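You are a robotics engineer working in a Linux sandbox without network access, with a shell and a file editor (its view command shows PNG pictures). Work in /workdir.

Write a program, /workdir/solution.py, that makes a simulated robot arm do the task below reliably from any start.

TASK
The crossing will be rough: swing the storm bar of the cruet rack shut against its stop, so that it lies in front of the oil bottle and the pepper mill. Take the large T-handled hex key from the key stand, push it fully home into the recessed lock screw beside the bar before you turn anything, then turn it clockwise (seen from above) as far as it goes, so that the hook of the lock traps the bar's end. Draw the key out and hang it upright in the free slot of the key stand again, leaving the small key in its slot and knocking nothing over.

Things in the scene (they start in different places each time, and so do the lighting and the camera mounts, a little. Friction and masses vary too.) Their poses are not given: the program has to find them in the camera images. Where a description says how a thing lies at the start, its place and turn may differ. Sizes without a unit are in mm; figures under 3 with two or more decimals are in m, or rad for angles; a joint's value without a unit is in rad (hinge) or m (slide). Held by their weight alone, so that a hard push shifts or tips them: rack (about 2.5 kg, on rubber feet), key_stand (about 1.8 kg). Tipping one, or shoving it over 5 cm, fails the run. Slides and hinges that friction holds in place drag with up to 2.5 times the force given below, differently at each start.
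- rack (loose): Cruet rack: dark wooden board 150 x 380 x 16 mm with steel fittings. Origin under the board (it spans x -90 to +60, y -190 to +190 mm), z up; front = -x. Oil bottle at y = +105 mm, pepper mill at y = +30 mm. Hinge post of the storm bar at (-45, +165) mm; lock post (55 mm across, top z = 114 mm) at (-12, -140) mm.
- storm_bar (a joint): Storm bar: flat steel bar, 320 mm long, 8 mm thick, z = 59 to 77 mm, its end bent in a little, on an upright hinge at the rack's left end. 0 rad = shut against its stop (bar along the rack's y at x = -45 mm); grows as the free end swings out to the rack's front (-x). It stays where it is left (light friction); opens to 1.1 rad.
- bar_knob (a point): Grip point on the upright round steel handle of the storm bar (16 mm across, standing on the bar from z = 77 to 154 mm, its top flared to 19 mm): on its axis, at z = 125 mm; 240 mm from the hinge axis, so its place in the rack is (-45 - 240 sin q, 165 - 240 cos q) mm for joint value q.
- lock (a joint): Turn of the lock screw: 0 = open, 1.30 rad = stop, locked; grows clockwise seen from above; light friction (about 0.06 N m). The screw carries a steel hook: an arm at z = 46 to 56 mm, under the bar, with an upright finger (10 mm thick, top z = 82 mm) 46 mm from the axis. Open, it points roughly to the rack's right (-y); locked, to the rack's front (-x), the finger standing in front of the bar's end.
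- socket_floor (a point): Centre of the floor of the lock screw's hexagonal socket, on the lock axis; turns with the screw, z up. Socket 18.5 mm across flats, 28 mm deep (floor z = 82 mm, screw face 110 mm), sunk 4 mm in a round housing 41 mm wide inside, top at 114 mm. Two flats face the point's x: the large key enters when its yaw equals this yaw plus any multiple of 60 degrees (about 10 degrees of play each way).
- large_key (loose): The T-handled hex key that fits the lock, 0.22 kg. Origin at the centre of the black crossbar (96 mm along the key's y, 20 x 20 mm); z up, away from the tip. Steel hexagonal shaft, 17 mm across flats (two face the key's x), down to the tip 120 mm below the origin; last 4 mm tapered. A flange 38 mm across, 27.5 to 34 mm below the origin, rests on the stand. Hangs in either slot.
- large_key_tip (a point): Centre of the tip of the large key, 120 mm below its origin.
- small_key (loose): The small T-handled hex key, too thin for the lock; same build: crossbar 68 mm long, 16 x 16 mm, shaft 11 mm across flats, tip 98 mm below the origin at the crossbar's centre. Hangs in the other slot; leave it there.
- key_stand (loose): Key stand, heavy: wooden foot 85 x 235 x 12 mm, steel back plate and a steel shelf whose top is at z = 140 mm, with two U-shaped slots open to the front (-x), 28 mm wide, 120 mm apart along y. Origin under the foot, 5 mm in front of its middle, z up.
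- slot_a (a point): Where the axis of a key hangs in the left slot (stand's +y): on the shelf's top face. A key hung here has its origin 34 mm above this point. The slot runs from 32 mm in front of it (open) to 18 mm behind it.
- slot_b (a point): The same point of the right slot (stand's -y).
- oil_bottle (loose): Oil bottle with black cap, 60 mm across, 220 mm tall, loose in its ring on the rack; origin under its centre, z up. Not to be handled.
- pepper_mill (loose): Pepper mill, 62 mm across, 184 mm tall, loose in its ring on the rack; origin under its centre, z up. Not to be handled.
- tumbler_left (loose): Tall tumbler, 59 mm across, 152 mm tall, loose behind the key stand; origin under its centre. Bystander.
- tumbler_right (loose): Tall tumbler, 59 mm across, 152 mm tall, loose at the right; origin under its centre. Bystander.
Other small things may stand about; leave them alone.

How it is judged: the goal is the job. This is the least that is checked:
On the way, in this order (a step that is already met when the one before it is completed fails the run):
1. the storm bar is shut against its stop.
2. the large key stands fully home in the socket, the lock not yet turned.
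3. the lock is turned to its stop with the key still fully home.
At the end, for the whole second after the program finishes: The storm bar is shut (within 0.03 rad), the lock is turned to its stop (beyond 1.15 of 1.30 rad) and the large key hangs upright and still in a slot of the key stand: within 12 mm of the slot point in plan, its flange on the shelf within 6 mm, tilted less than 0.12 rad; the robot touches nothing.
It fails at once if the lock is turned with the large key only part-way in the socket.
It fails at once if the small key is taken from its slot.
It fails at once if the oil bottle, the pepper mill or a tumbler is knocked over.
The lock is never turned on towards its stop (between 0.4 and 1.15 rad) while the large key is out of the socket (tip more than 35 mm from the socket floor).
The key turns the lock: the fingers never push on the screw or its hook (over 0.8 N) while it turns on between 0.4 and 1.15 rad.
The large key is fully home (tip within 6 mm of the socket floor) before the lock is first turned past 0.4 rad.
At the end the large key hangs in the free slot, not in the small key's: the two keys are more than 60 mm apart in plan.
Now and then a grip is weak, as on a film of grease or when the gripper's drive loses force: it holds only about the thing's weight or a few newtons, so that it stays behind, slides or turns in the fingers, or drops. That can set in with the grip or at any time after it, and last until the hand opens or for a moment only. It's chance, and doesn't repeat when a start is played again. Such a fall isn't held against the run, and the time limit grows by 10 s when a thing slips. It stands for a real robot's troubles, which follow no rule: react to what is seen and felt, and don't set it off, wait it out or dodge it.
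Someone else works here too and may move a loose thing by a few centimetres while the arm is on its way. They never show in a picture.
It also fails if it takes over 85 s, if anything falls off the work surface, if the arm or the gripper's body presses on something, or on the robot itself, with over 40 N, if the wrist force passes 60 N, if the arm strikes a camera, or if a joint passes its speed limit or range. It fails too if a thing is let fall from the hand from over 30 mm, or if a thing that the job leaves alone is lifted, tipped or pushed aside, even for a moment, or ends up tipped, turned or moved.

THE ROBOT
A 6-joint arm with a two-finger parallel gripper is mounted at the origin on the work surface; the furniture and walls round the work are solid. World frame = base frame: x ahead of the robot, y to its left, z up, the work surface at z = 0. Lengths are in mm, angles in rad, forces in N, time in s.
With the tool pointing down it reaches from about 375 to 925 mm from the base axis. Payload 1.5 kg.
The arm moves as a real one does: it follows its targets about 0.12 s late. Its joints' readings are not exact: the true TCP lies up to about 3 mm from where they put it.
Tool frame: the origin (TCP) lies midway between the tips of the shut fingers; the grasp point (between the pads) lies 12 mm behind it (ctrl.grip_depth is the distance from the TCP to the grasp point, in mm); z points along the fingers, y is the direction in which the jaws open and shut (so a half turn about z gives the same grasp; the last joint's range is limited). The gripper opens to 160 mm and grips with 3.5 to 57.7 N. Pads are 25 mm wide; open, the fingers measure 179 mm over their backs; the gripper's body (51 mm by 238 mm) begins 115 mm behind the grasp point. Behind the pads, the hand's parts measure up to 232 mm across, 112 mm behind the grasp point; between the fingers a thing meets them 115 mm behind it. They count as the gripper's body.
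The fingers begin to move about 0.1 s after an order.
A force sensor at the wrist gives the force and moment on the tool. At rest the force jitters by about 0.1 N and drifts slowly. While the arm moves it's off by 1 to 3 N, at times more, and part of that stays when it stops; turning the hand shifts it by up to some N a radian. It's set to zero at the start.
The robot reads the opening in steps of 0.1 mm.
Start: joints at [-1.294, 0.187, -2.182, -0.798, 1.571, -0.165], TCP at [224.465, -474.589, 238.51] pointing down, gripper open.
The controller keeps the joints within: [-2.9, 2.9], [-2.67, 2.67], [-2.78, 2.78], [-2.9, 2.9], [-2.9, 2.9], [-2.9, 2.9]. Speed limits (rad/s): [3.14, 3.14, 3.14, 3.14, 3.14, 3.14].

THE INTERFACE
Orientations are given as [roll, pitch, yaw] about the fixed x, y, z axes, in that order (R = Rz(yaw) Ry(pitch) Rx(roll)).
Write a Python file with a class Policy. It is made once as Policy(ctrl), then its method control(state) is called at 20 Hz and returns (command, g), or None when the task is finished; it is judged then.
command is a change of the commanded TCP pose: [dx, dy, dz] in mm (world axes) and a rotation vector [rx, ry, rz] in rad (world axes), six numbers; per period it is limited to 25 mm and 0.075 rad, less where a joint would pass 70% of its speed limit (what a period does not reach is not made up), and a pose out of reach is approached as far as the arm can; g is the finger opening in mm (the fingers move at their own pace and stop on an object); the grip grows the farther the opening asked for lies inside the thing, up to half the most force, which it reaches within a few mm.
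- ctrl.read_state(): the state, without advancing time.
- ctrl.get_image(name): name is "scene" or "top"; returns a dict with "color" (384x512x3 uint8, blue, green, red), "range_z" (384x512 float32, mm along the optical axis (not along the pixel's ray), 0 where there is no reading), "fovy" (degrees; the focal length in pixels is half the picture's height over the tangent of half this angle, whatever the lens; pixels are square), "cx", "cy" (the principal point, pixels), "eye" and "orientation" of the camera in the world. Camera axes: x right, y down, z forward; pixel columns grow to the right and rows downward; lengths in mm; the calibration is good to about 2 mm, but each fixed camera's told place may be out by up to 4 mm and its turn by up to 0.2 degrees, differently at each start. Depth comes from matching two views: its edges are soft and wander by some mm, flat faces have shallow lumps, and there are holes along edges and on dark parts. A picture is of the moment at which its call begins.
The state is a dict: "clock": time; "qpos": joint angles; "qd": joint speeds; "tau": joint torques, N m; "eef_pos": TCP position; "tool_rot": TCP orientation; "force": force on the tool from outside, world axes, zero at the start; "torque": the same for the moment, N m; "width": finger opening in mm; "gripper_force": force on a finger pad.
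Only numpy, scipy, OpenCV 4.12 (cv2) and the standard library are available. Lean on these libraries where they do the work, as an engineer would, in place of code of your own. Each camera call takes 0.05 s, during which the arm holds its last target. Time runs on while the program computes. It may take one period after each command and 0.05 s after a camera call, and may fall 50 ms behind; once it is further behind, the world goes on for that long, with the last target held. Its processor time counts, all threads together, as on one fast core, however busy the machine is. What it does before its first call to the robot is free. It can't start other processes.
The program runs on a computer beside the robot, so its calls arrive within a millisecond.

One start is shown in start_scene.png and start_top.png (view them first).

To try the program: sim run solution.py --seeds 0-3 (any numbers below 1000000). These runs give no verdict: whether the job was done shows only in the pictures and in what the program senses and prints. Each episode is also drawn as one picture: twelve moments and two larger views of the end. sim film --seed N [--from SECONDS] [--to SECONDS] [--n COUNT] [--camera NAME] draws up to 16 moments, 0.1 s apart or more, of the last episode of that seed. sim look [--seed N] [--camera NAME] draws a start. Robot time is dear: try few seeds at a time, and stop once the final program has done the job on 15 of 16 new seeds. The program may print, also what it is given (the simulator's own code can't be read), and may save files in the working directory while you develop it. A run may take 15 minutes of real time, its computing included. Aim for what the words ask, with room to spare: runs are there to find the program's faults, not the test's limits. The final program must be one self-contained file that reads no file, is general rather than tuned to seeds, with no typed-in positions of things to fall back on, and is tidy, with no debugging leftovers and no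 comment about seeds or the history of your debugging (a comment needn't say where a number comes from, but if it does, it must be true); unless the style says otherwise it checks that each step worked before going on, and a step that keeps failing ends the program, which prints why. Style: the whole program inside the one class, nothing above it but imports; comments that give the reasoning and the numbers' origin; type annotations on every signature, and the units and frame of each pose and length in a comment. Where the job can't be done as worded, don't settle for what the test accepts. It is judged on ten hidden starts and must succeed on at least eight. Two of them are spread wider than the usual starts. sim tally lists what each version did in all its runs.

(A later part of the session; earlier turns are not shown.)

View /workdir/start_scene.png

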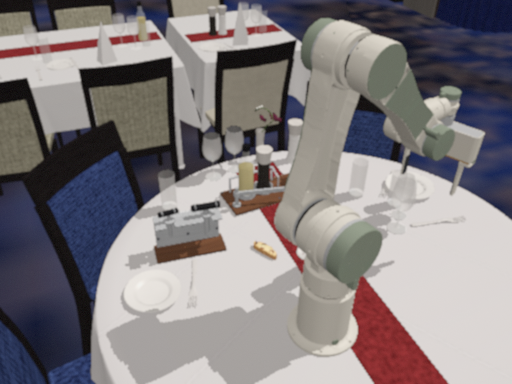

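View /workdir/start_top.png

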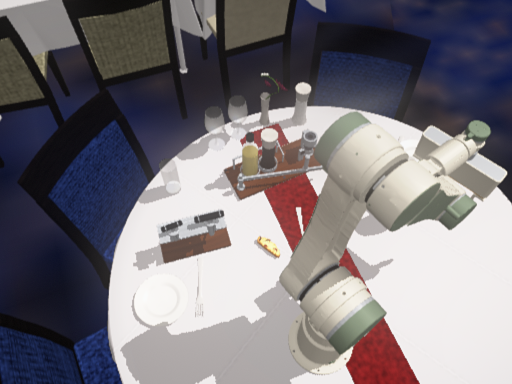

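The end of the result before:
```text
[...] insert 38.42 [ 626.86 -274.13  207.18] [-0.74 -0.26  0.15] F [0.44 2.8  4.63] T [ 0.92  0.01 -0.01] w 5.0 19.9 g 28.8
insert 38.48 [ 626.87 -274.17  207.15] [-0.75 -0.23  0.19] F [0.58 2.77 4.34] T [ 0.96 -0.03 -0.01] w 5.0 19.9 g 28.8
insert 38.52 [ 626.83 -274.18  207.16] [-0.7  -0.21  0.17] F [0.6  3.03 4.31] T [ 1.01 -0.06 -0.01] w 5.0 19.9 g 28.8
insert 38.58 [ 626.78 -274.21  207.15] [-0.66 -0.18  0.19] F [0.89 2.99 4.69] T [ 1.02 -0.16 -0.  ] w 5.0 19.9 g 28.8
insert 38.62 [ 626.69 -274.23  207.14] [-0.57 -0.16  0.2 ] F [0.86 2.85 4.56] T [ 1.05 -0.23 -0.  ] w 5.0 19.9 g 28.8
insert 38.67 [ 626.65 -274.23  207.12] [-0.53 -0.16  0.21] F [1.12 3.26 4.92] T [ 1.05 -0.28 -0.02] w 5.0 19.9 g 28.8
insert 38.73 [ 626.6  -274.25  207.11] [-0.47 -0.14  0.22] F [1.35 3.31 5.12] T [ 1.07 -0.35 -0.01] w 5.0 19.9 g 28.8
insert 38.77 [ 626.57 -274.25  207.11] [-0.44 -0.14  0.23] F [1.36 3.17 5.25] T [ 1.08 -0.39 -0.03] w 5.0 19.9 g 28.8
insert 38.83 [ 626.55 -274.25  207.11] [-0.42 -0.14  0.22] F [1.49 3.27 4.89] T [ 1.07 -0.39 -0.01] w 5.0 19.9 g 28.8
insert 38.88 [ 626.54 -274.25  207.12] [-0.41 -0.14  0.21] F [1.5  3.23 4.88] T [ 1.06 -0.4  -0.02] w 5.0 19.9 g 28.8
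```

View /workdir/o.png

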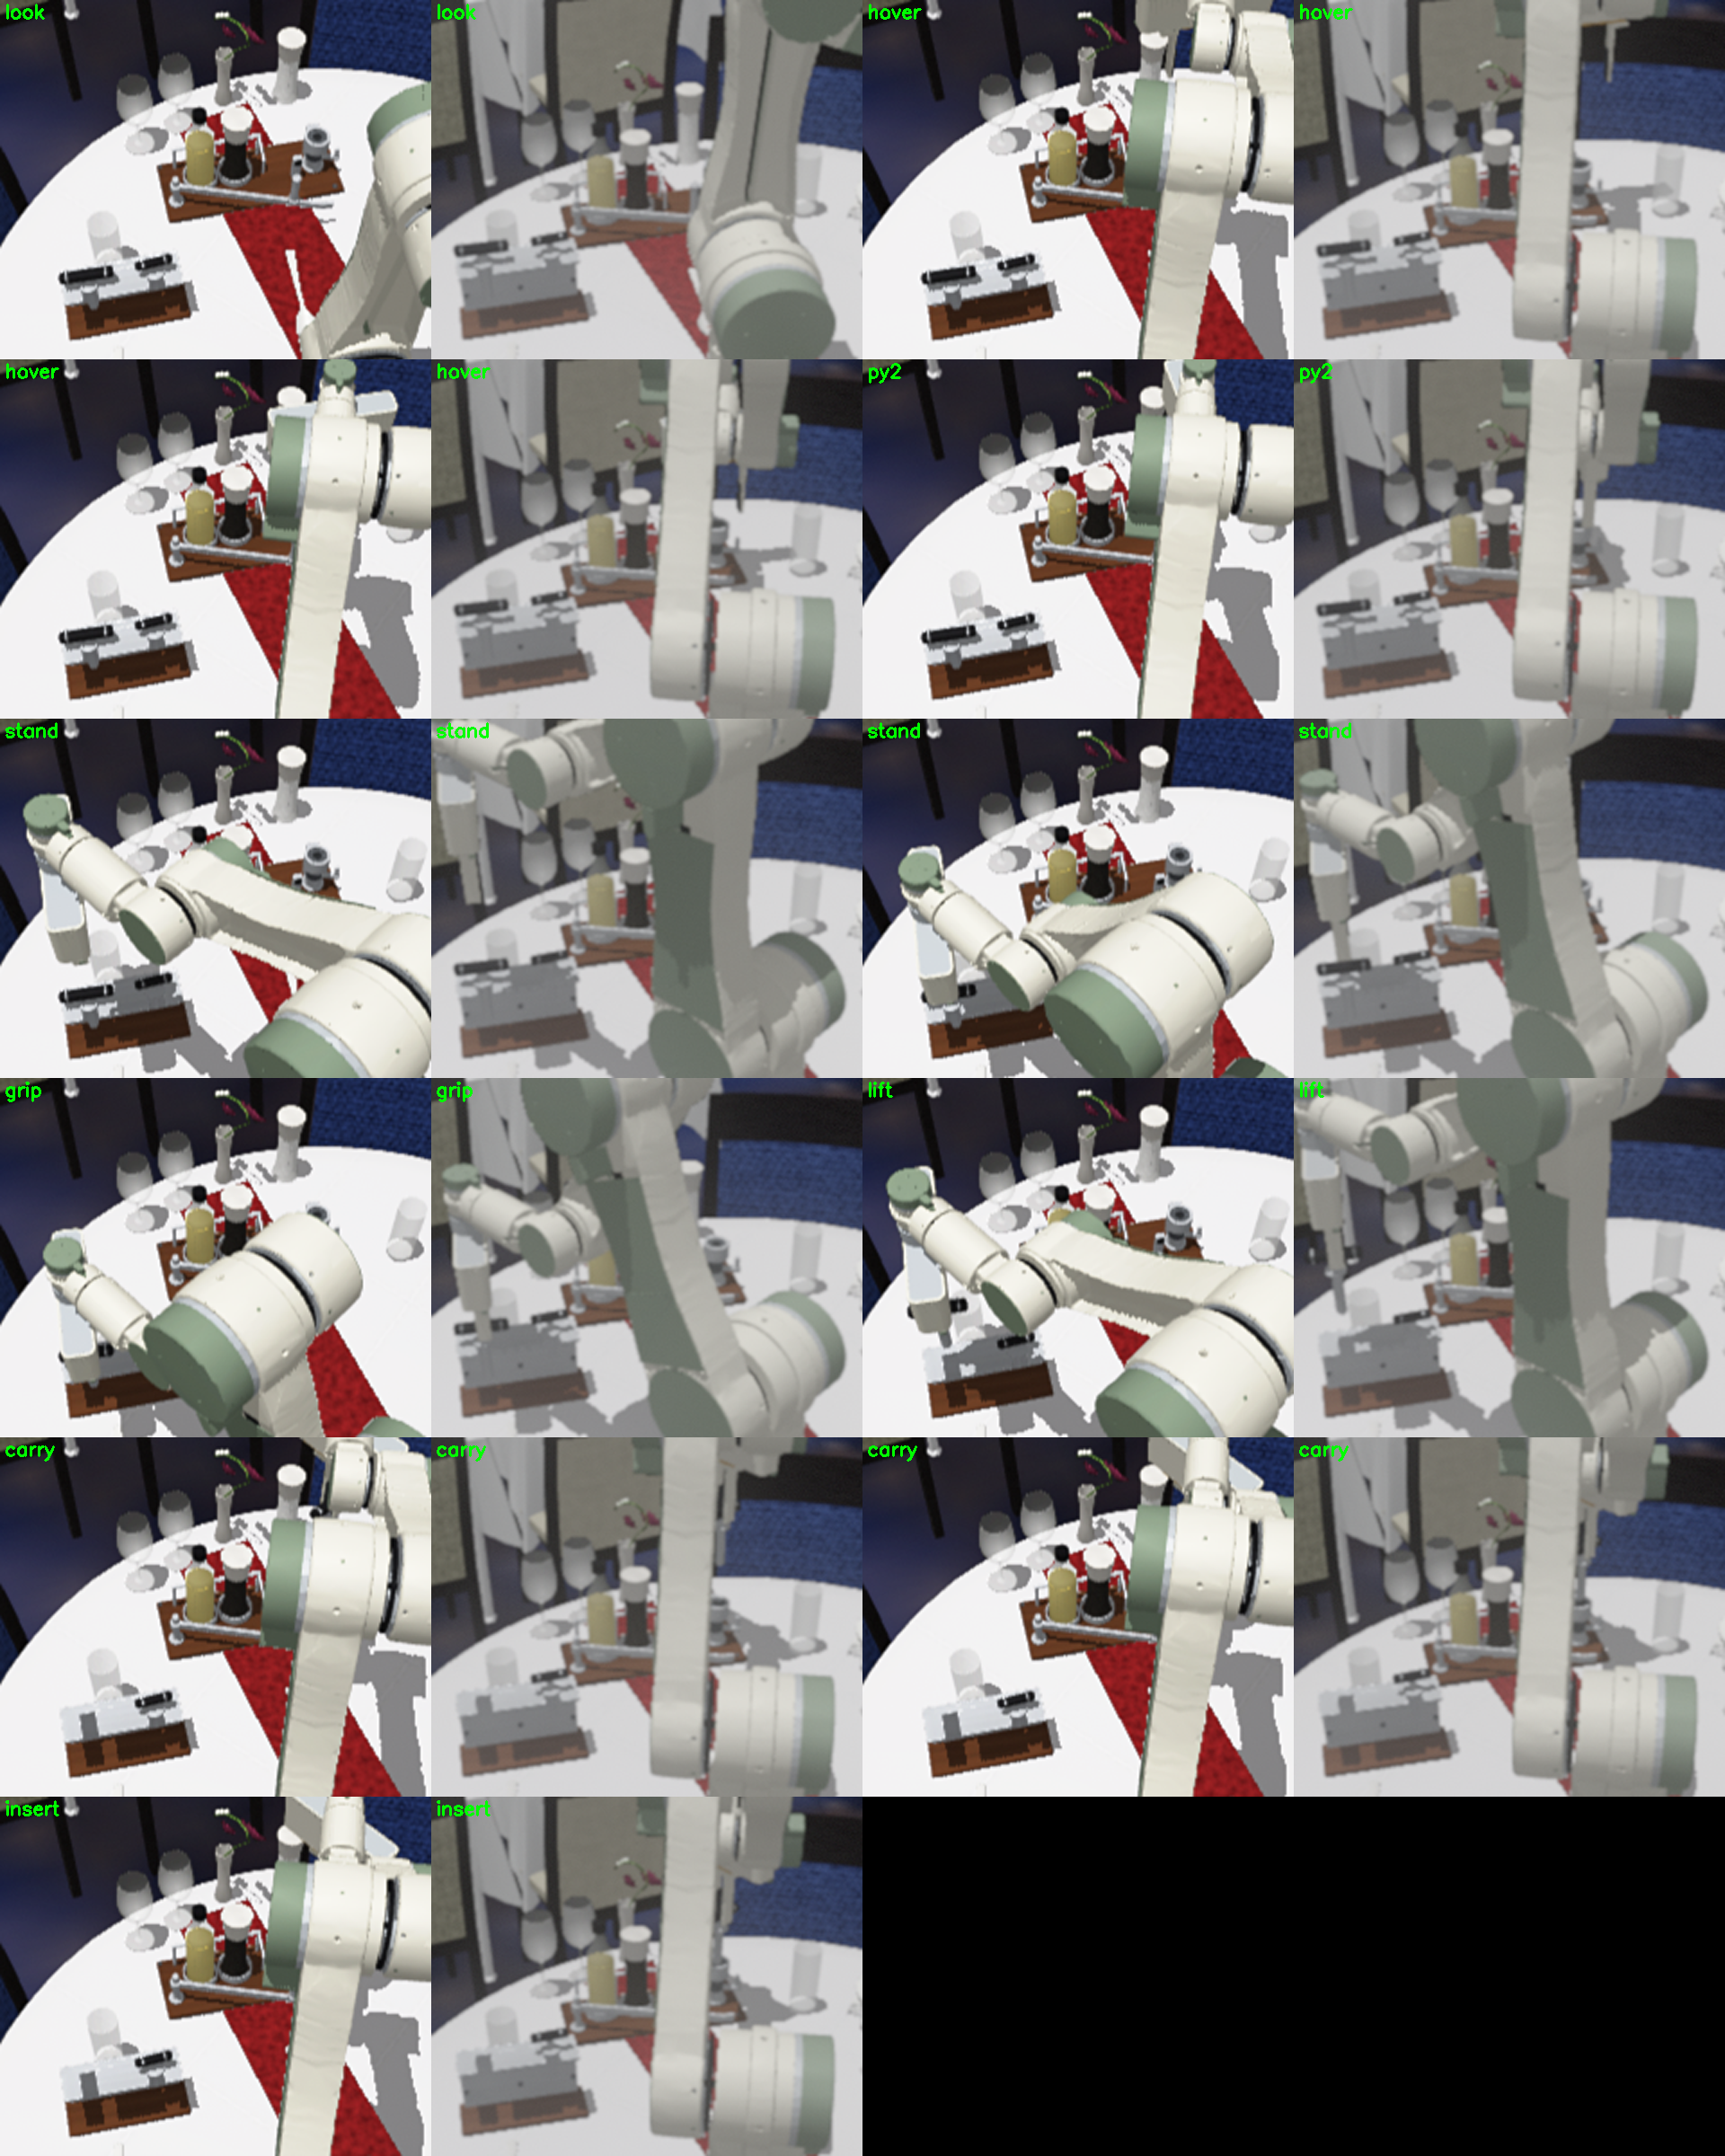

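```bash
cd /workdir; cat > solution.py <<'E'
from collections.abc import Generator, Iterable, Sequence
from typing import Any

import cv2
import numpy as np
from scipy.optimize import least_squares, minimize
from scipy.spatial.transform import Rotation


class Policy:
    """Shut the storm bar, lock it with the large hex key and hang the key up again."""

    Command = tuple[np.ndarray, float]
    Steps = Generator[Command, None, Any]
    View = dict[str, np.ndarray]

    PERIOD = 0.05
    UP = np.array([0.0, 0.0, 1.0])
    BOARD = np.array([[-90.0, 60.0], [-190.0, 190.0], [0.0, 16.0]])
    FOOT = np.array([[-37.5, 47.5], [-117.5, 117.5], [0.0, 12.0]])
    LOCK = np.array([-12.0, -140.0, 0.0])
    HINGE = np.array([-45.0, 165.0, 0.0])
    POST_WIDTH = 55.0
    FLOOR_Z = 82.0
    FACE_Z = 110.0
    HUNG_Z = 174.0
    KEY_LENGTH = 120.0
    GRIP_BELOW = 19.0
    TIP_BELOW = KEY_LENGTH - GRIP_BELOW
    TRAVEL_Z = 310.0
    SOCKET_YAW = 0.0

    def __init__(self, ctrl: Any) -> None:
        self.ctrl = ctrl
        self.state: dict[str, Any] = {}
        self.aim = np.zeros(5)
        self.opening = 160.0
        self.shift = np.zeros(3)
        self.rack = np.zeros(3)
        self.stand = np.zeros(3)
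        self.slot = np.zeros(3)
        self.steps = self.job()

    def control(self, state: dict[str, Any]) -> Command | None:
        self.state = state
        try:
            return next(self.steps, None)
        except RuntimeError as reason:
            print(f"Stopped at {state['clock']:.1f} s: {reason}")
            return None

    def note(self, *a):
        pass

    # ------------------------------------------------------------------ the job

    def job(self) -> Steps:
        self.aim = np.r_[self.state["eef_pos"], self.state["tool_rot"][2], 0.0]
        bar = yield from self.survey()
        yield from self.feel_lock_post()
        yield from self.shut_bar(bar)
        yield from self.take_key()
        yield from self.insert_key()
        yield from self.turn_lock()
        yield from self.draw_key()
        yield from self.hang_key()

    def survey(self) -> Steps:
        yield from self.move(self.hand([-60.0, -540.0], self.TRAVEL_Z, -1.3))
        view = self.look()
        self.rack = self.find_board(view, self.BOARD, None)
        self.stand = self.find_board(view, self.FOOT, None)
        bar = self.find_bar(view)
        self.note("survey", self.rack, self.stand, bar)
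        return bar

    def feel_lock_post(self) -> Steps:
        self.opening = 100.0
        yield from self.hover_rack(self.LOCK, self.TRAVEL_Z, self.rack[2])
        yield from self.hover_rack(self.LOCK, 140.0, self.rack[2])
        seen = self.place(self.rack, self.LOCK)
        felt = seen.copy()
        for turn, heading in ((0.0, np.pi / 2), (-np.pi / 2, 0.0)):
            way = self.heading(self.rack[2] + heading)
            start = felt + 8.0 * way
            yaw = self.rack[2] + turn
            yield from self.move(self.hand(self.aim, 128.0, self.aim[3]), self.hand(start, 128.0, yaw))
            yield from self.move(self.hand(start, 103.0, yaw), speed=80.0)
            if not (yield from self.feel(way, 30.0, 25.0, 2.0)):
                raise RuntimeError("the lock post is not where the camera shows it")
            yield from self.wait(0.15)
            centre = self.state["eef_pos"] - way * (self.state["width"] - self.POST_WIDTH) / 2
            felt += way * ((centre - felt) @ way)
            yield from self.move(self.aim - np.r_[8.0 * way, 0, 0])
        self.shift = felt - seen
        self.rack[:2] += self.shift[:2]
        self.stand[:2] += self.shift[:2]
        self.note("shift", self.shift)

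    def knob(self, angle: float, ahead: float = 0.0) -> np.ndarray:
        return self.HINGE + self.place([0, 0, -angle], [ahead, -240.0, 0.0])

    def shut_bar(self, angle: float) -> Steps:
        self.opening = 80.0
        lead = self.opening / 2 - 8.0
        yield from self.move(self.hand(self.aim, 180.0, self.aim[3]))
        yield from self.hover_rack(self.knob(angle), 180.0, self.rack[2] - angle / 2 - np.pi / 2)
        yield from self.move(self.hand(self.aim, 122.0, self.aim[3]), speed=150.0)
        arc = [self.hand(self.place(self.rack, self.knob(a, lead)), 122.0, self.rack[2] - a / 2 - np.pi / 2)
               for a in np.linspace(angle, 0.05, 6)[1:]]
        yield from self.move(*arc, speed=150.0)
        way = self.heading(self.rack[2])
        stopped = yield from self.feel(way, 25.0, 20.0, 4.0)
        yield from self.wait(0.15)
        gap = (self.place(self.rack, self.knob(0.0, lead)) - self.state["eef_pos"]) @ way
        self.note("bar", stopped, gap)
        yield from self.move(self.aim - np.r_[20.0 * way, 0, 0])
        yield from self.move(self.hand(self.aim, self.TRAVEL_Z, self.aim[3]))
        if not stopped or abs(gap) > 5.0:
            raise RuntimeError("the bar did not come to its stop")

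    def take_key(self) -> Steps:
        self.opening = 56.0
        view = self.look()
        self.stand = self.track(view, self.FOOT, self.stand)
        self.slot, key = self.find_hung_key(view)
        yaw = self.wrist_yaw(key, key[2] + np.pi / 2, np.pi, 0.9)
        yield from self.move(self.hand(key, self.TRAVEL_Z, yaw))
        view = self.look()
        before = self.stand
        self.stand = self.track(view, self.FOOT, self.stand)
        self.note("key", key, self.slot, self.stand)
        if self.stand is not before:
            self.slot, key = self.find_hung_key(view)
            yaw = self.wrist_yaw(key, key[2] + np.pi / 2, np.pi, 0.9)
        yield from self.move(self.hand(key, 205.0, yaw))
        yield from self.settle()
        yield from self.move(self.hand(key, self.HUNG_Z - self.GRIP_BELOW, yaw), speed=120.0)
        yield from self.grip()
        yield from self.move(self.hand(key, 275.0, yaw), speed=200.0)
        if not self.holding():
            raise RuntimeError("lost key at lift")

    def grip(self) -> Steps:
        yield from self.wait(0.2)
        self.opening = 5.0
        yield from self.wait(0.5)

    def holding(self) -> bool:
        return 15.0 < self.state["width"] < 30.0

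    def insert_key(self) -> Steps:
        lock = self.place(self.rack, self.LOCK)
        yaw = self.wrist_yaw(lock, self.rack[2] + self.SOCKET_YAW + np.pi / 2, np.pi / 3, 0.5)
        front = self.place(self.stand, self.slot + [-90.0, 0, 0])
        via = self.place(self.rack, [-170.0, -60.0, 0])
        yield from self.move(self.hand(front, 285.0, self.aim[3]), self.hand(via, 285.0, yaw), self.hand(lock, 285.0, yaw))
        if not self.holding():
            raise RuntimeError("lost key in carry")
        yield from self.hover_rack(self.LOCK, 245.0, yaw)
        yield from self.settle()
        zero = yield from self.weigh()
        self.note("insert", self.aim, self.rack)
        tip = yield from self.press(zero, 0.0)
        self.note("pressed", tip)
        if tip > self.FLOOR_Z + 4:
            tip = yield from self.press(zero, 1.2)
        self.note("home", tip, self.state["eef_pos"] - self.place(self.rack, self.LOCK), (self.aim[3] - self.rack[2] - np.pi / 2) % (np.pi / 3))
        if tip > self.FLOOR_Z + 4:
            raise RuntimeError("not home")
        self.zero = zero

    def comply(self, load: np.ndarray, push: float, pace: float) -> np.ndarray:
        side = load[:2] * max(0.0, 1 - 0.5 / (np.linalg.norm(load[:2]) + 1e-9))
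        return np.r_[np.clip(0.12 * side, -0.8, 0.8), np.clip(0.05 * (load[2] - push), -pace, pace), 0.0, 0.0]

    def press(self, zero: np.ndarray, twist: float) -> Steps:
        heights = []
        start = self.state["eef_pos"][2]
        for _ in range(160):
            load = self.wrench() - zero
            heights.append(self.state["eef_pos"][2])
            change = self.comply(load, 7.0, 1.0)
            if load[2] < 2.0:
                change[2] = -1.0 if not twist else -0.7
            turning = twist > 0 and heights[-1] > start - 2.0 and load[5] > -0.3
            if turning:
                change[3] = 0.025
                twist -= 0.025
            yield from self.step(self.aim + change)
            if not turning and len(heights) > 5 and heights[-6] - heights[-1] < 0.4 and load[2] > 5.0:
                break
        return heights[-1] - self.TIP_BELOW

    def turn_lock(self) -> Steps:
        start = self.aim[3]
        lock = self.place(self.rack, self.LOCK)
        arm = self.state["eef_pos"] - lock
        for _ in range(160):
            load = self.wrench() - self.zero
            if load[5] > 0.4:
                break
            rate = 0.04 if start - self.aim[3] < 1.2 else 0.015
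            change = self.comply(load, 3.0, 0.3)
            change[3] = -rate
            yield from self.step(self.aim + change)
        yaw = self.aim[3]
        self.note("turned", start - yaw, (yaw - self.rack[2] - np.pi / 2 + 1.3) % (np.pi / 3), self.state["eef_pos"] - lock, self.state["width"])
        for _ in range(12):
            change = self.comply(self.wrench() - self.zero, 0.0, 0.3)
            change[3] = 0.2 / 12
            yield from self.step(self.aim + change)

    def draw_key(self) -> Steps:
        for _ in range(16):
            change = self.comply(self.wrench() - self.zero, 0.0, 0.0)
            change[2] = 2.0
            yield from self.step(self.aim + change)
        yield from self.move(self.hand(self.aim, 285.0, self.aim[3]), speed=200.0)
        if not self.holding():
            raise RuntimeError("lost key at draw")

    def hang_key(self) -> Steps:
        self.stand = self.track(self.look(), self.FOOT, self.stand)
        slot = self.place(self.stand, self.slot)
        yaw = self.wrist_yaw(slot, self.stand[2] + np.pi / 2, np.pi, 0.9)
        front = self.place(self.stand, self.slot + [-90.0, 0, 0])
        via = self.place(self.rack, [-170.0, -60.0, 0])
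        yield from self.move(self.hand(via, 285.0, self.aim[3]), self.hand(front, 285.0, yaw), self.hand(slot, 285.0, yaw))
        self.stand = self.track(self.look(), self.FOOT, self.stand)
        slot = self.place(self.stand, self.slot)
        if not self.holding():
            raise RuntimeError("lost key in return")
        yield from self.move(self.hand(slot, 275.0, yaw))
        yield from self.settle()
        zero = yield from self.weigh()
        for _ in range(200):
            load = self.wrench() - zero
            if load[2] > 3.5:
                break
            change = self.comply(load, 0.0, 0.0)
            z = self.aim[2]
            change[2] = -3.0 if 175 < z < 232 else -1.25
            yield from self.step(self.aim + change)
        self.note("hung", self.state["eef_pos"], self.state["eef_pos"] - slot)
        yield from self.step(self.hand(self.aim, self.state["eef_pos"][2], yaw))
        if self.state["eef_pos"][2] > 195:
            raise RuntimeError("missed slot")
        self.opening = 56.0
        yield from self.wait(0.5)
        yield from self.move(self.hand(self.aim, self.TRAVEL_Z + 20, yaw))
        self.note("end", *self.find_hung_key(self.look()))

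    # ------------------------------------------------------------------ motion

    @staticmethod
    def hand(point: Sequence[float], z: float, yaw: float, lean: float = 0.0) -> np.ndarray:
        return np.array([point[0], point[1], z, yaw, lean])

    @staticmethod
    def heading(angle: float) -> np.ndarray:
        return np.array([np.cos(angle), np.sin(angle), 0.0])

    @staticmethod
    def attitude(pose: np.ndarray) -> Rotation:
        return Rotation.from_euler("xyz", [np.pi, pose[4], pose[3]])

    @staticmethod
    def wrist_yaw(point: np.ndarray, yaw: float, period: float, joint: float) -> float:
        base = np.arctan2(point[1], point[0]) - np.arcsin(87.0 / np.hypot(point[0], point[1]))
        return yaw + period * np.round((base - joint - yaw) / period)

    def step(self, pose: np.ndarray) -> Steps:
        turn = (self.attitude(pose) * self.attitude(self.aim).inv()).as_rotvec()
        command = np.r_[pose[:3] - self.aim[:3], turn]
        self.aim = pose
        yield command, self.opening

    def wait(self, seconds: float) -> Steps:
        for _ in range(round(seconds / self.PERIOD)):
            yield from self.step(self.aim)

    def move(self, *poses: np.ndarray, speed: float = 420.0) -> Steps:
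        path = np.array([self.aim, *poses])
        legs = np.diff(path, axis=0)
        times = np.maximum(np.linalg.norm(legs[:, :3], axis=1) / speed, np.linalg.norm(legs[:, 3:], axis=1) / 1.3)
        knots = np.r_[0.0, np.cumsum(times + 1e-6)]
        ramp = int(np.clip(np.sqrt(knots[-1] * speed / 1200.0) / self.PERIOD, 3, 8))
        clock = np.arange(1 - ramp, np.ceil(knots[-1] / self.PERIOD) + ramp) * self.PERIOD + self.PERIOD
        track = np.array([np.convolve(np.interp(clock, knots, axis), np.ones(ramp) / ramp, "valid") for axis in path.T])
        for pose in track.T[:-1]:
            yield from self.step(pose)

    def settle(self) -> Steps:
        yield from self.wait(0.35)
        error = self.aim[:3] - self.state["eef_pos"]
        self.note("settle", error)

    def wrench(self) -> np.ndarray:
        return np.r_[self.state["force"], self.state["torque"]]

    def weigh(self) -> Steps:
        readings = []
        for _ in range(3):
            yield from self.step(self.aim)
            readings.append(self.wrench())
        return np.mean(readings, axis=0)

    def feel(self, way: np.ndarray, reach: float, speed: float, force: float) -> Steps:
        yield from self.wait(0.2)
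        zero = yield from self.weigh()
        for _ in range(round(reach / speed / self.PERIOD)):
            yield from self.step(self.aim + np.r_[way * speed * self.PERIOD, 0, 0])
            if (zero - self.wrench())[:3] @ way > force:
                return True
        return False

    def hover_rack(self, point: np.ndarray, z: float, yaw: float) -> Steps:
        for _ in range(3):
            before = self.rack
            yield from self.move(self.hand(self.place(before, point), z, yaw))
            self.rack = self.track(self.look(), self.BOARD, before)
            if self.rack is before:
                return
            yaw += self.rack[2] - before[2]
        raise RuntimeError("the rack does not stay still")

    # ------------------------------------------------------------------ vision

    def look(self, camera: str = "top") -> View:
        shots = [self.ctrl.get_image(camera) for _ in range(2)]
        first = shots[0]
        depths = np.array([shot["range_z"] for shot in shots])
        readings = (depths > 0).sum(axis=0)
        depth = np.where(readings > 0, depths.sum(axis=0) / np.maximum(readings, 1), np.nan)
        rows, columns = depth.shape
        focal = rows / 2 / np.tan(np.radians(first["fovy"]) / 2)
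        lens = np.array([[focal, 0, first["cx"]], [0, focal, first["cy"]], [0, 0, 1]])
        matrix = lens @ Rotation.from_euler("xyz", first["orientation"]).as_matrix().T
        v, u = np.mgrid[:rows, :columns]
        rays = np.dstack([u, v, np.ones_like(u)]) @ np.linalg.inv(matrix).T
        eye = first["eye"] + self.shift
        return {"colour": np.mean([shot["color"] for shot in shots], axis=0, dtype=np.float32),
                "points": eye + rays * depth[..., None], "matrix": matrix, "eye": eye}

    @staticmethod
    def place(pose: Sequence[float], local: Any) -> np.ndarray:
        c, s = np.cos(pose[2]), np.sin(pose[2])
        return np.asarray(local, float) @ np.array([[c, s, 0], [-s, c, 0], [0, 0, 1]]) + [pose[0], pose[1], 0]

    @staticmethod
    def project(view: View, points: np.ndarray) -> np.ndarray:
        scaled = (points - view["eye"]) @ view["matrix"].T
        return scaled[..., :2] / scaled[..., 2:]

    @staticmethod
    def sample(image: np.ndarray, pixels: np.ndarray) -> np.ndarray:
        grid = pixels.astype(np.float32).reshape(-1, pixels.shape[-2], 2)
        values = cv2.remap(np.asarray(image, np.float32), grid, None, cv2.INTER_LINEAR)
        return values.reshape(pixels.shape[:-1] + image.shape[2:])

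    @staticmethod
    def corners(box: np.ndarray) -> np.ndarray:
        return np.stack(np.meshgrid(*box), axis=-1).reshape(-1, 3)

    def search(self, view: View, evidence: np.ndarray, size: Sequence[float], centre: Sequence[float],
               reach: float, yaws: Iterable[float], cell: float) -> tuple[np.ndarray, float]:
        border = 3.5 * cell
        half = int((np.hypot(*size) / 2 + border) / cell) + 1
        slack = int(reach / cell)
        x, y = np.mgrid[-half - slack:half + slack + 1, -half - slack:half + slack + 1] * cell
        plan = self.sample(evidence, self.project(view, np.dstack([x, y, 0 * x]) + centre))
        x, y = np.mgrid[-half:half + 1, -half:half + 1] * cell
        best, pose = -np.inf, np.zeros(3)
        for yaw in yaws:
            c, s = np.cos(yaw), np.sin(yaw)
            outside = np.maximum(abs(c * x + s * y) - size[0] / 2, abs(c * y - s * x) - size[1] / 2)
            template = np.where(outside < border, np.clip(-2 * outside / cell, -1, 1), 0).astype(np.float32)
            _, score, _, (j, i) = cv2.minMaxLoc(cv2.matchTemplate(plan, template, cv2.TM_CCORR))
            if score > best:
                best, pose = score, np.array([centre[0] + (i - slack) * cell, centre[1] + (j - slack) * cell, yaw])
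        return pose, best * cell ** 2 / (size[0] * size[1])

    def find_board(self, view: View, box: np.ndarray, near: np.ndarray | None) -> np.ndarray | None:
        hue, saturation, _ = cv2.split(cv2.cvtColor(view["colour"] / 255, cv2.COLOR_BGR2HSV))
        height = view["points"][..., 2]
        wood = (hue > 9) & (hue < 36) & (saturation > 0.2) & (height > -25) & (height < 45)
        clear = ~wood & (height < 35)
        evidence = wood.astype(np.float32) - clear
        if box is self.FOOT:
            outline = self.project(view, self.place(self.rack, self.corners(self.BOARD)))
            cv2.fillConvexPoly(evidence, cv2.convexHull(outline.round().astype(np.int32)), 0)
        middle, size = box.mean(axis=1), np.ptp(box, axis=1)[:2]
        if near is None:
            pose, score = self.search(view, evidence, size, [550.0, 0.0, middle[2]], 600.0, np.arange(-1.3, 1.3, 0.06), 5.0)
        else:
            yaws = near[2] + np.arange(-0.4, 0.41, 0.05)
            pose, score = self.search(view, evidence, size, self.place(near, middle), 90.0, yaws, 4.0)
        pose[:2] = self.place(pose, -middle)[:2]
        self.note("board", size, score)
        return self.fit_outline(view, self.corners(box), pose, wood, clear)

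    def fit_outline(self, view: View, shape: np.ndarray, pose: np.ndarray,
                    wood: np.ndarray, clear: np.ndarray) -> np.ndarray | None:
        for span in (3.0, 2.0, 1.5):
            pixels = self.project(view, self.place(pose, shape))
            hull = cv2.convexHull(pixels.astype(np.float32), returnPoints=False)[:, 0]
            local, normal = [], []
            for a, b in zip(hull, np.roll(hull, -1)):
                edge = pixels[b] - pixels[a]
                length = np.linalg.norm(edge)
                local.extend(np.linspace(shape[a], shape[b], int(length), endpoint=False))
                normal.extend([[edge[1] / length, -edge[0] / length]] * int(length))
            local, normal = np.array(local), np.array(normal)
            start = self.project(view, self.place(pose, local))
            across = np.arange(-span - 1.5, span + 1.6, 0.25)
            profile = self.sample(view["colour"], start[:, None] + across[:, None] * normal[:, None])
            slope = np.linalg.norm(profile[:, 4:] - profile[:, :-4], axis=2)
            across = across[2:-2]
            peak = across[np.argmax(slope * (abs(across) <= span), axis=1)]
            weight = slope ** 2 * (abs(across - peak[:, None]) <= 1) + 1e-9
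            edges = start + (weight @ across / weight.sum(axis=1))[:, None] * normal
            good = (self.sample(wood, edges - 1.5 * normal) > 0.5) & (self.sample(clear, edges + 2 * normal) > 0.5)
            if good.sum() < 25:
                return None
            fit = least_squares(self.outline_miss, pose, loss="cauchy", f_scale=0.4, x_scale=[1, 1, 0.01],
                                args=(view, local[good], edges[good], normal[good]))
            pose = fit.x
        spread = 0.4 * np.sqrt(np.diag(np.linalg.inv(fit.jac.T @ fit.jac + 1e-9 * np.eye(3))))
        self.note("outline", pose, good.sum(), np.median(abs(fit.fun)), spread)
        return pose if spread[:2].max() < 2.0 else None

    def outline_miss(self, pose: np.ndarray, view: View, local: np.ndarray,
                     edges: np.ndarray, normal: np.ndarray) -> np.ndarray:
        return np.sum((self.project(view, self.place(pose, local)) - edges) * normal, axis=1)

    def track(self, view: View, box: np.ndarray, pose: np.ndarray) -> np.ndarray:
        seen = self.find_board(view, box, pose)
        if seen is None:
            return pose
        moved = np.linalg.norm(seen[:2] - pose[:2]) > 3.0 or abs(seen[2] - pose[2]) > 0.025
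        if moved: self.note("MOVED", pose, seen)
        return seen if moved else pose

    def find_bar(self, view: View) -> float:
        angles = np.arange(-0.1, 1.2, 0.005)
        model = np.array([[0.0, -s, 70.0] for s in np.arange(100.0, 300.0, 8.0)]
                         + [[0.0, -240.0, z] for z in np.arange(90.0, 150.0, 5.0)])
        points = np.array([self.place(self.rack, self.HINGE + self.place([0, 0, -a], model)) for a in angles])
        heights = self.sample(np.nan_to_num(view["points"][..., 2]), self.project(view, points))
        score = np.exp(-((heights - model[:, 2]) / 25.0) ** 2).mean(axis=1)
        self.note("barscore", score.max())
        return float(np.average(angles, weights=np.maximum(score - 0.8 * score.max(), 0)))

    def lightness(self, view: View, centre: np.ndarray) -> np.ndarray:
        value = view["colour"].max(axis=2)
        u, v = self.project(view, centre).round().astype(int)
        black, white = np.percentile(value[max(v - 20, 0):v + 20, max(u - 20, 0):u + 20], [2, 95])
        return np.clip((value - black) / (0.45 * (white - black)), 0, 1)

    def crossbar_cost(self, pose: np.ndarray, view: View, light: np.ndarray, z: float) -> float:
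        centre, along = np.array([pose[0], pose[1], z]), self.heading(pose[2] + np.pi / 2)
        side = np.cross(along, view["eye"] - centre)
        side /= np.linalg.norm(side)
        toward = np.cross(side, along)
        s, t = np.mgrid[-53:54:1.5, -14:15:2.0]
        bulge = np.sqrt(np.maximum(100 - t ** 2, 0)) * (abs(s) < 42)
        seen = self.sample(light, self.project(view, centre + s[..., None] * along + t[..., None] * side + bulge[..., None] * toward))
        outside = np.maximum(abs(s) - 48, abs(t) - 10)
        model = np.maximum(np.clip(0.5 + outside / 5, 0, 1), np.exp(-((abs(s) - 35.5) / 3.0) ** 2))
        return float(np.mean((seen - model) ** 2))

    def find_hung_key(self, view: View) -> tuple[np.ndarray, np.ndarray]:
        fits = []
        for y in (60.0, -60.0):
            slot = np.array([-3.0, y, 0.0])
            centre = self.place(self.stand, slot) + self.HUNG_Z * self.UP
            args = (view, self.lightness(view, centre), self.HUNG_Z)
            starts = [np.array([*self.place(self.stand, slot + [x, 0, 0])[:2], self.stand[2] + turn])
                      for x in (-16, -8, 0, 8) for turn in np.arange(-1.5, 1.6, 0.15)]
            start = starts[np.argmin([self.crossbar_cost(s, *args) for s in starts])]
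            simplex = start + np.vstack([np.zeros(3), np.diag([3.0, 3.0, 0.08])])
            fit = minimize(self.crossbar_cost, start, args, "Nelder-Mead",
                           options={"initial_simplex": simplex, "xatol": 0.02, "fatol": 1e-4})
            fits.append((fit.fun, slot, fit.x))
            self.note("keyfit", fit.fun, self.place([0, 0, -self.stand[2]], [*(fit.x[:2] - self.stand[:2]), 0])[:2], fit.x[2] - self.stand[2])
        _, slot, pose = fits[int(fits[1][0] < fits[0][0])]
        return slot, pose
E
cat > dev.py <<'E'
import sys, os, pickle, time
sys.path.insert(0,'/workdir')
import numpy as np
import solution
np.set_printoptions(suppress=True,precision=3,linewidth=200)
class Spy:
    def __init__(s,c,o): s.c=c; s.o=o; s.grip_depth=c.grip_depth
    def read_state(s): return s.c.read_state()
    def get_image(s,n):
        im=s.c.get_image(n); s.o.shots.append((s.o.where(),s.o.state['clock'],n,im)); return im
class Policy(solution.Policy):
    def __init__(s,c):
        s.log=[]; s.shots=[]; s.notes=[]; s.tag=''; super().__init__(Spy(c,s))
    def where(s):
        g=s.steps; n=[]
        while g is not None and hasattr(g,'gi_code'): n.append(g.gi_code.co_name); g=g.gi_yieldfrom
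        return '/'.join(x for x in n[1:] if x!='step') or s.tag
    def note(s,*a):
        t='%.1f '%s.state['clock']+' '.join('%.3f'%x if isinstance(x,(float,np.floating)) else str(x) for x in a)
        s.notes.append(t)
        if a[0] not in('board','outline','settle','barscore','keyfit'): print(t)
    def control(s,st):
        out=super().control(st); s.tag=s.where(); s.log.append((s.tag,st,s.aim.copy(),s.opening))
        if out is None:
            s.shots.append(('final',st['clock'],'top',s.ctrl.c.get_image('top'))); s.shots.append(('final',st['clock'],'scene',s.ctrl.c.get_image('scene')))
            f=f'data/run{len(os.listdir("data"))}_{os.getpid()}.pkl'; print(f)
            pickle.dump((s.log,s.shots,s.notes),open(f,'wb'))
        return out
E
cat > off.py <<'E'
import pickle,glob,numpy as np,solution,time
np.set_printoptions(suppress=True,precision=3,linewidth=200)
class C:
    def get_image(s,n): s.i+=1; return s.ims[n][s.i%3]
for f in sorted(glob.glob('data/cap*')):
    c=C(); c.i=0; c.ims=pickle.load(open(f,'rb'))[0]['b']; p=solution.Policy(c); p.note=print; t=time.time()
    v=p.look(); p.rack=p.find_board(v,p.BOARD,None); p.stand=p.find_board(v,p.FOOT,None); print(p.find_bar(v)); print(p.find_hung_key(v), time.time()-t)
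E
python3 off.py
```

```text
board [150. 380.] 0.6176072505482456
outline [ 670.303 -137.532   -0.198] 148 0.23465113932158133 [0.311 0.31  0.002]
board [ 85. 235.] 1.114768399464174
outline [463.116 215.056  -0.198] 101 0.1425019428285539 [0.235 0.298 0.003]
barscore 0.8557436361692331
0.3951645242489826
keyfit 0.02988541108800326 [-3.789 60.313] -0.0444099843119716
keyfit 0.16113876546360584 [ -4.764 -59.7  ] 0.05807908852893315
(array([-3., 60.,  0.]), array([471.241, 274.939,  -0.242])) 0.20424628257751465
board [150. 380.] 0.6705277292351973
outline [610.415 -77.388   0.18 ] 157 0.30739405117566243 [0.287 0.306 0.002]
board [ 85. 235.] 1.149954441342694
outline [549.73  344.235  -0.031] 107 0.20127008994763682 [0.246 0.426 0.004]
barscore 0.4752308359814891
0.48780705767367494
keyfit 0.1835565297300043 [-3.949 61.429] 0.18053250452781966
keyfit 0.036803494875967166 [ -3.137 -60.275] -0.12270315856060678
(array([ -3., -60.,   0.]), array([544.744, 284.085,  -0.153])) 0.19553303718566895
board [150. 380.] 0.6626163415741502
outline [ 644.333 -147.907   -0.111] 161 0.24449670918015265 [0.268 0.342 0.002]
board [ 85. 235.] 1.1605834197043179
outline [528.421 220.622   0.032] 107 0.13933172153121268 [0.231 0.31  0.003]
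barscore 0.5729663976301503
0.425795209700316
keyfit 0.061409395157448185 [-3.943 59.616] 0.2660268261322792
keyfit 0.15549509682020002 [ -5.219 -59.455] -0.14441421076969815
(array([-3., 60.,  0.]), array([522.559, 280.08 ,   0.298])) 0.1908552646636963
board [150. 380.] 0.6007365979646382
outline [613.803 -84.518  -0.189] 159 0.26497647277405756 [0.298 0.317 0.002]
board [ 85. 235.] 1.1076813699008525
outline [547.013 352.666   0.174] 106 0.14515343985887133 [0.233 0.345 0.003]
barscore 0.38068876345539326
0.43793248317029715
keyfit 0.06254622234837644 [-2.874 61.3  ] 0.012297515071413856
keyfit 0.21031488883568736 [ -3.684 -57.881] 0.03191950679950681
(array([-3., 60.,  0.]), array([533.573, 412.543,   0.186])) 0.18729114532470703
```

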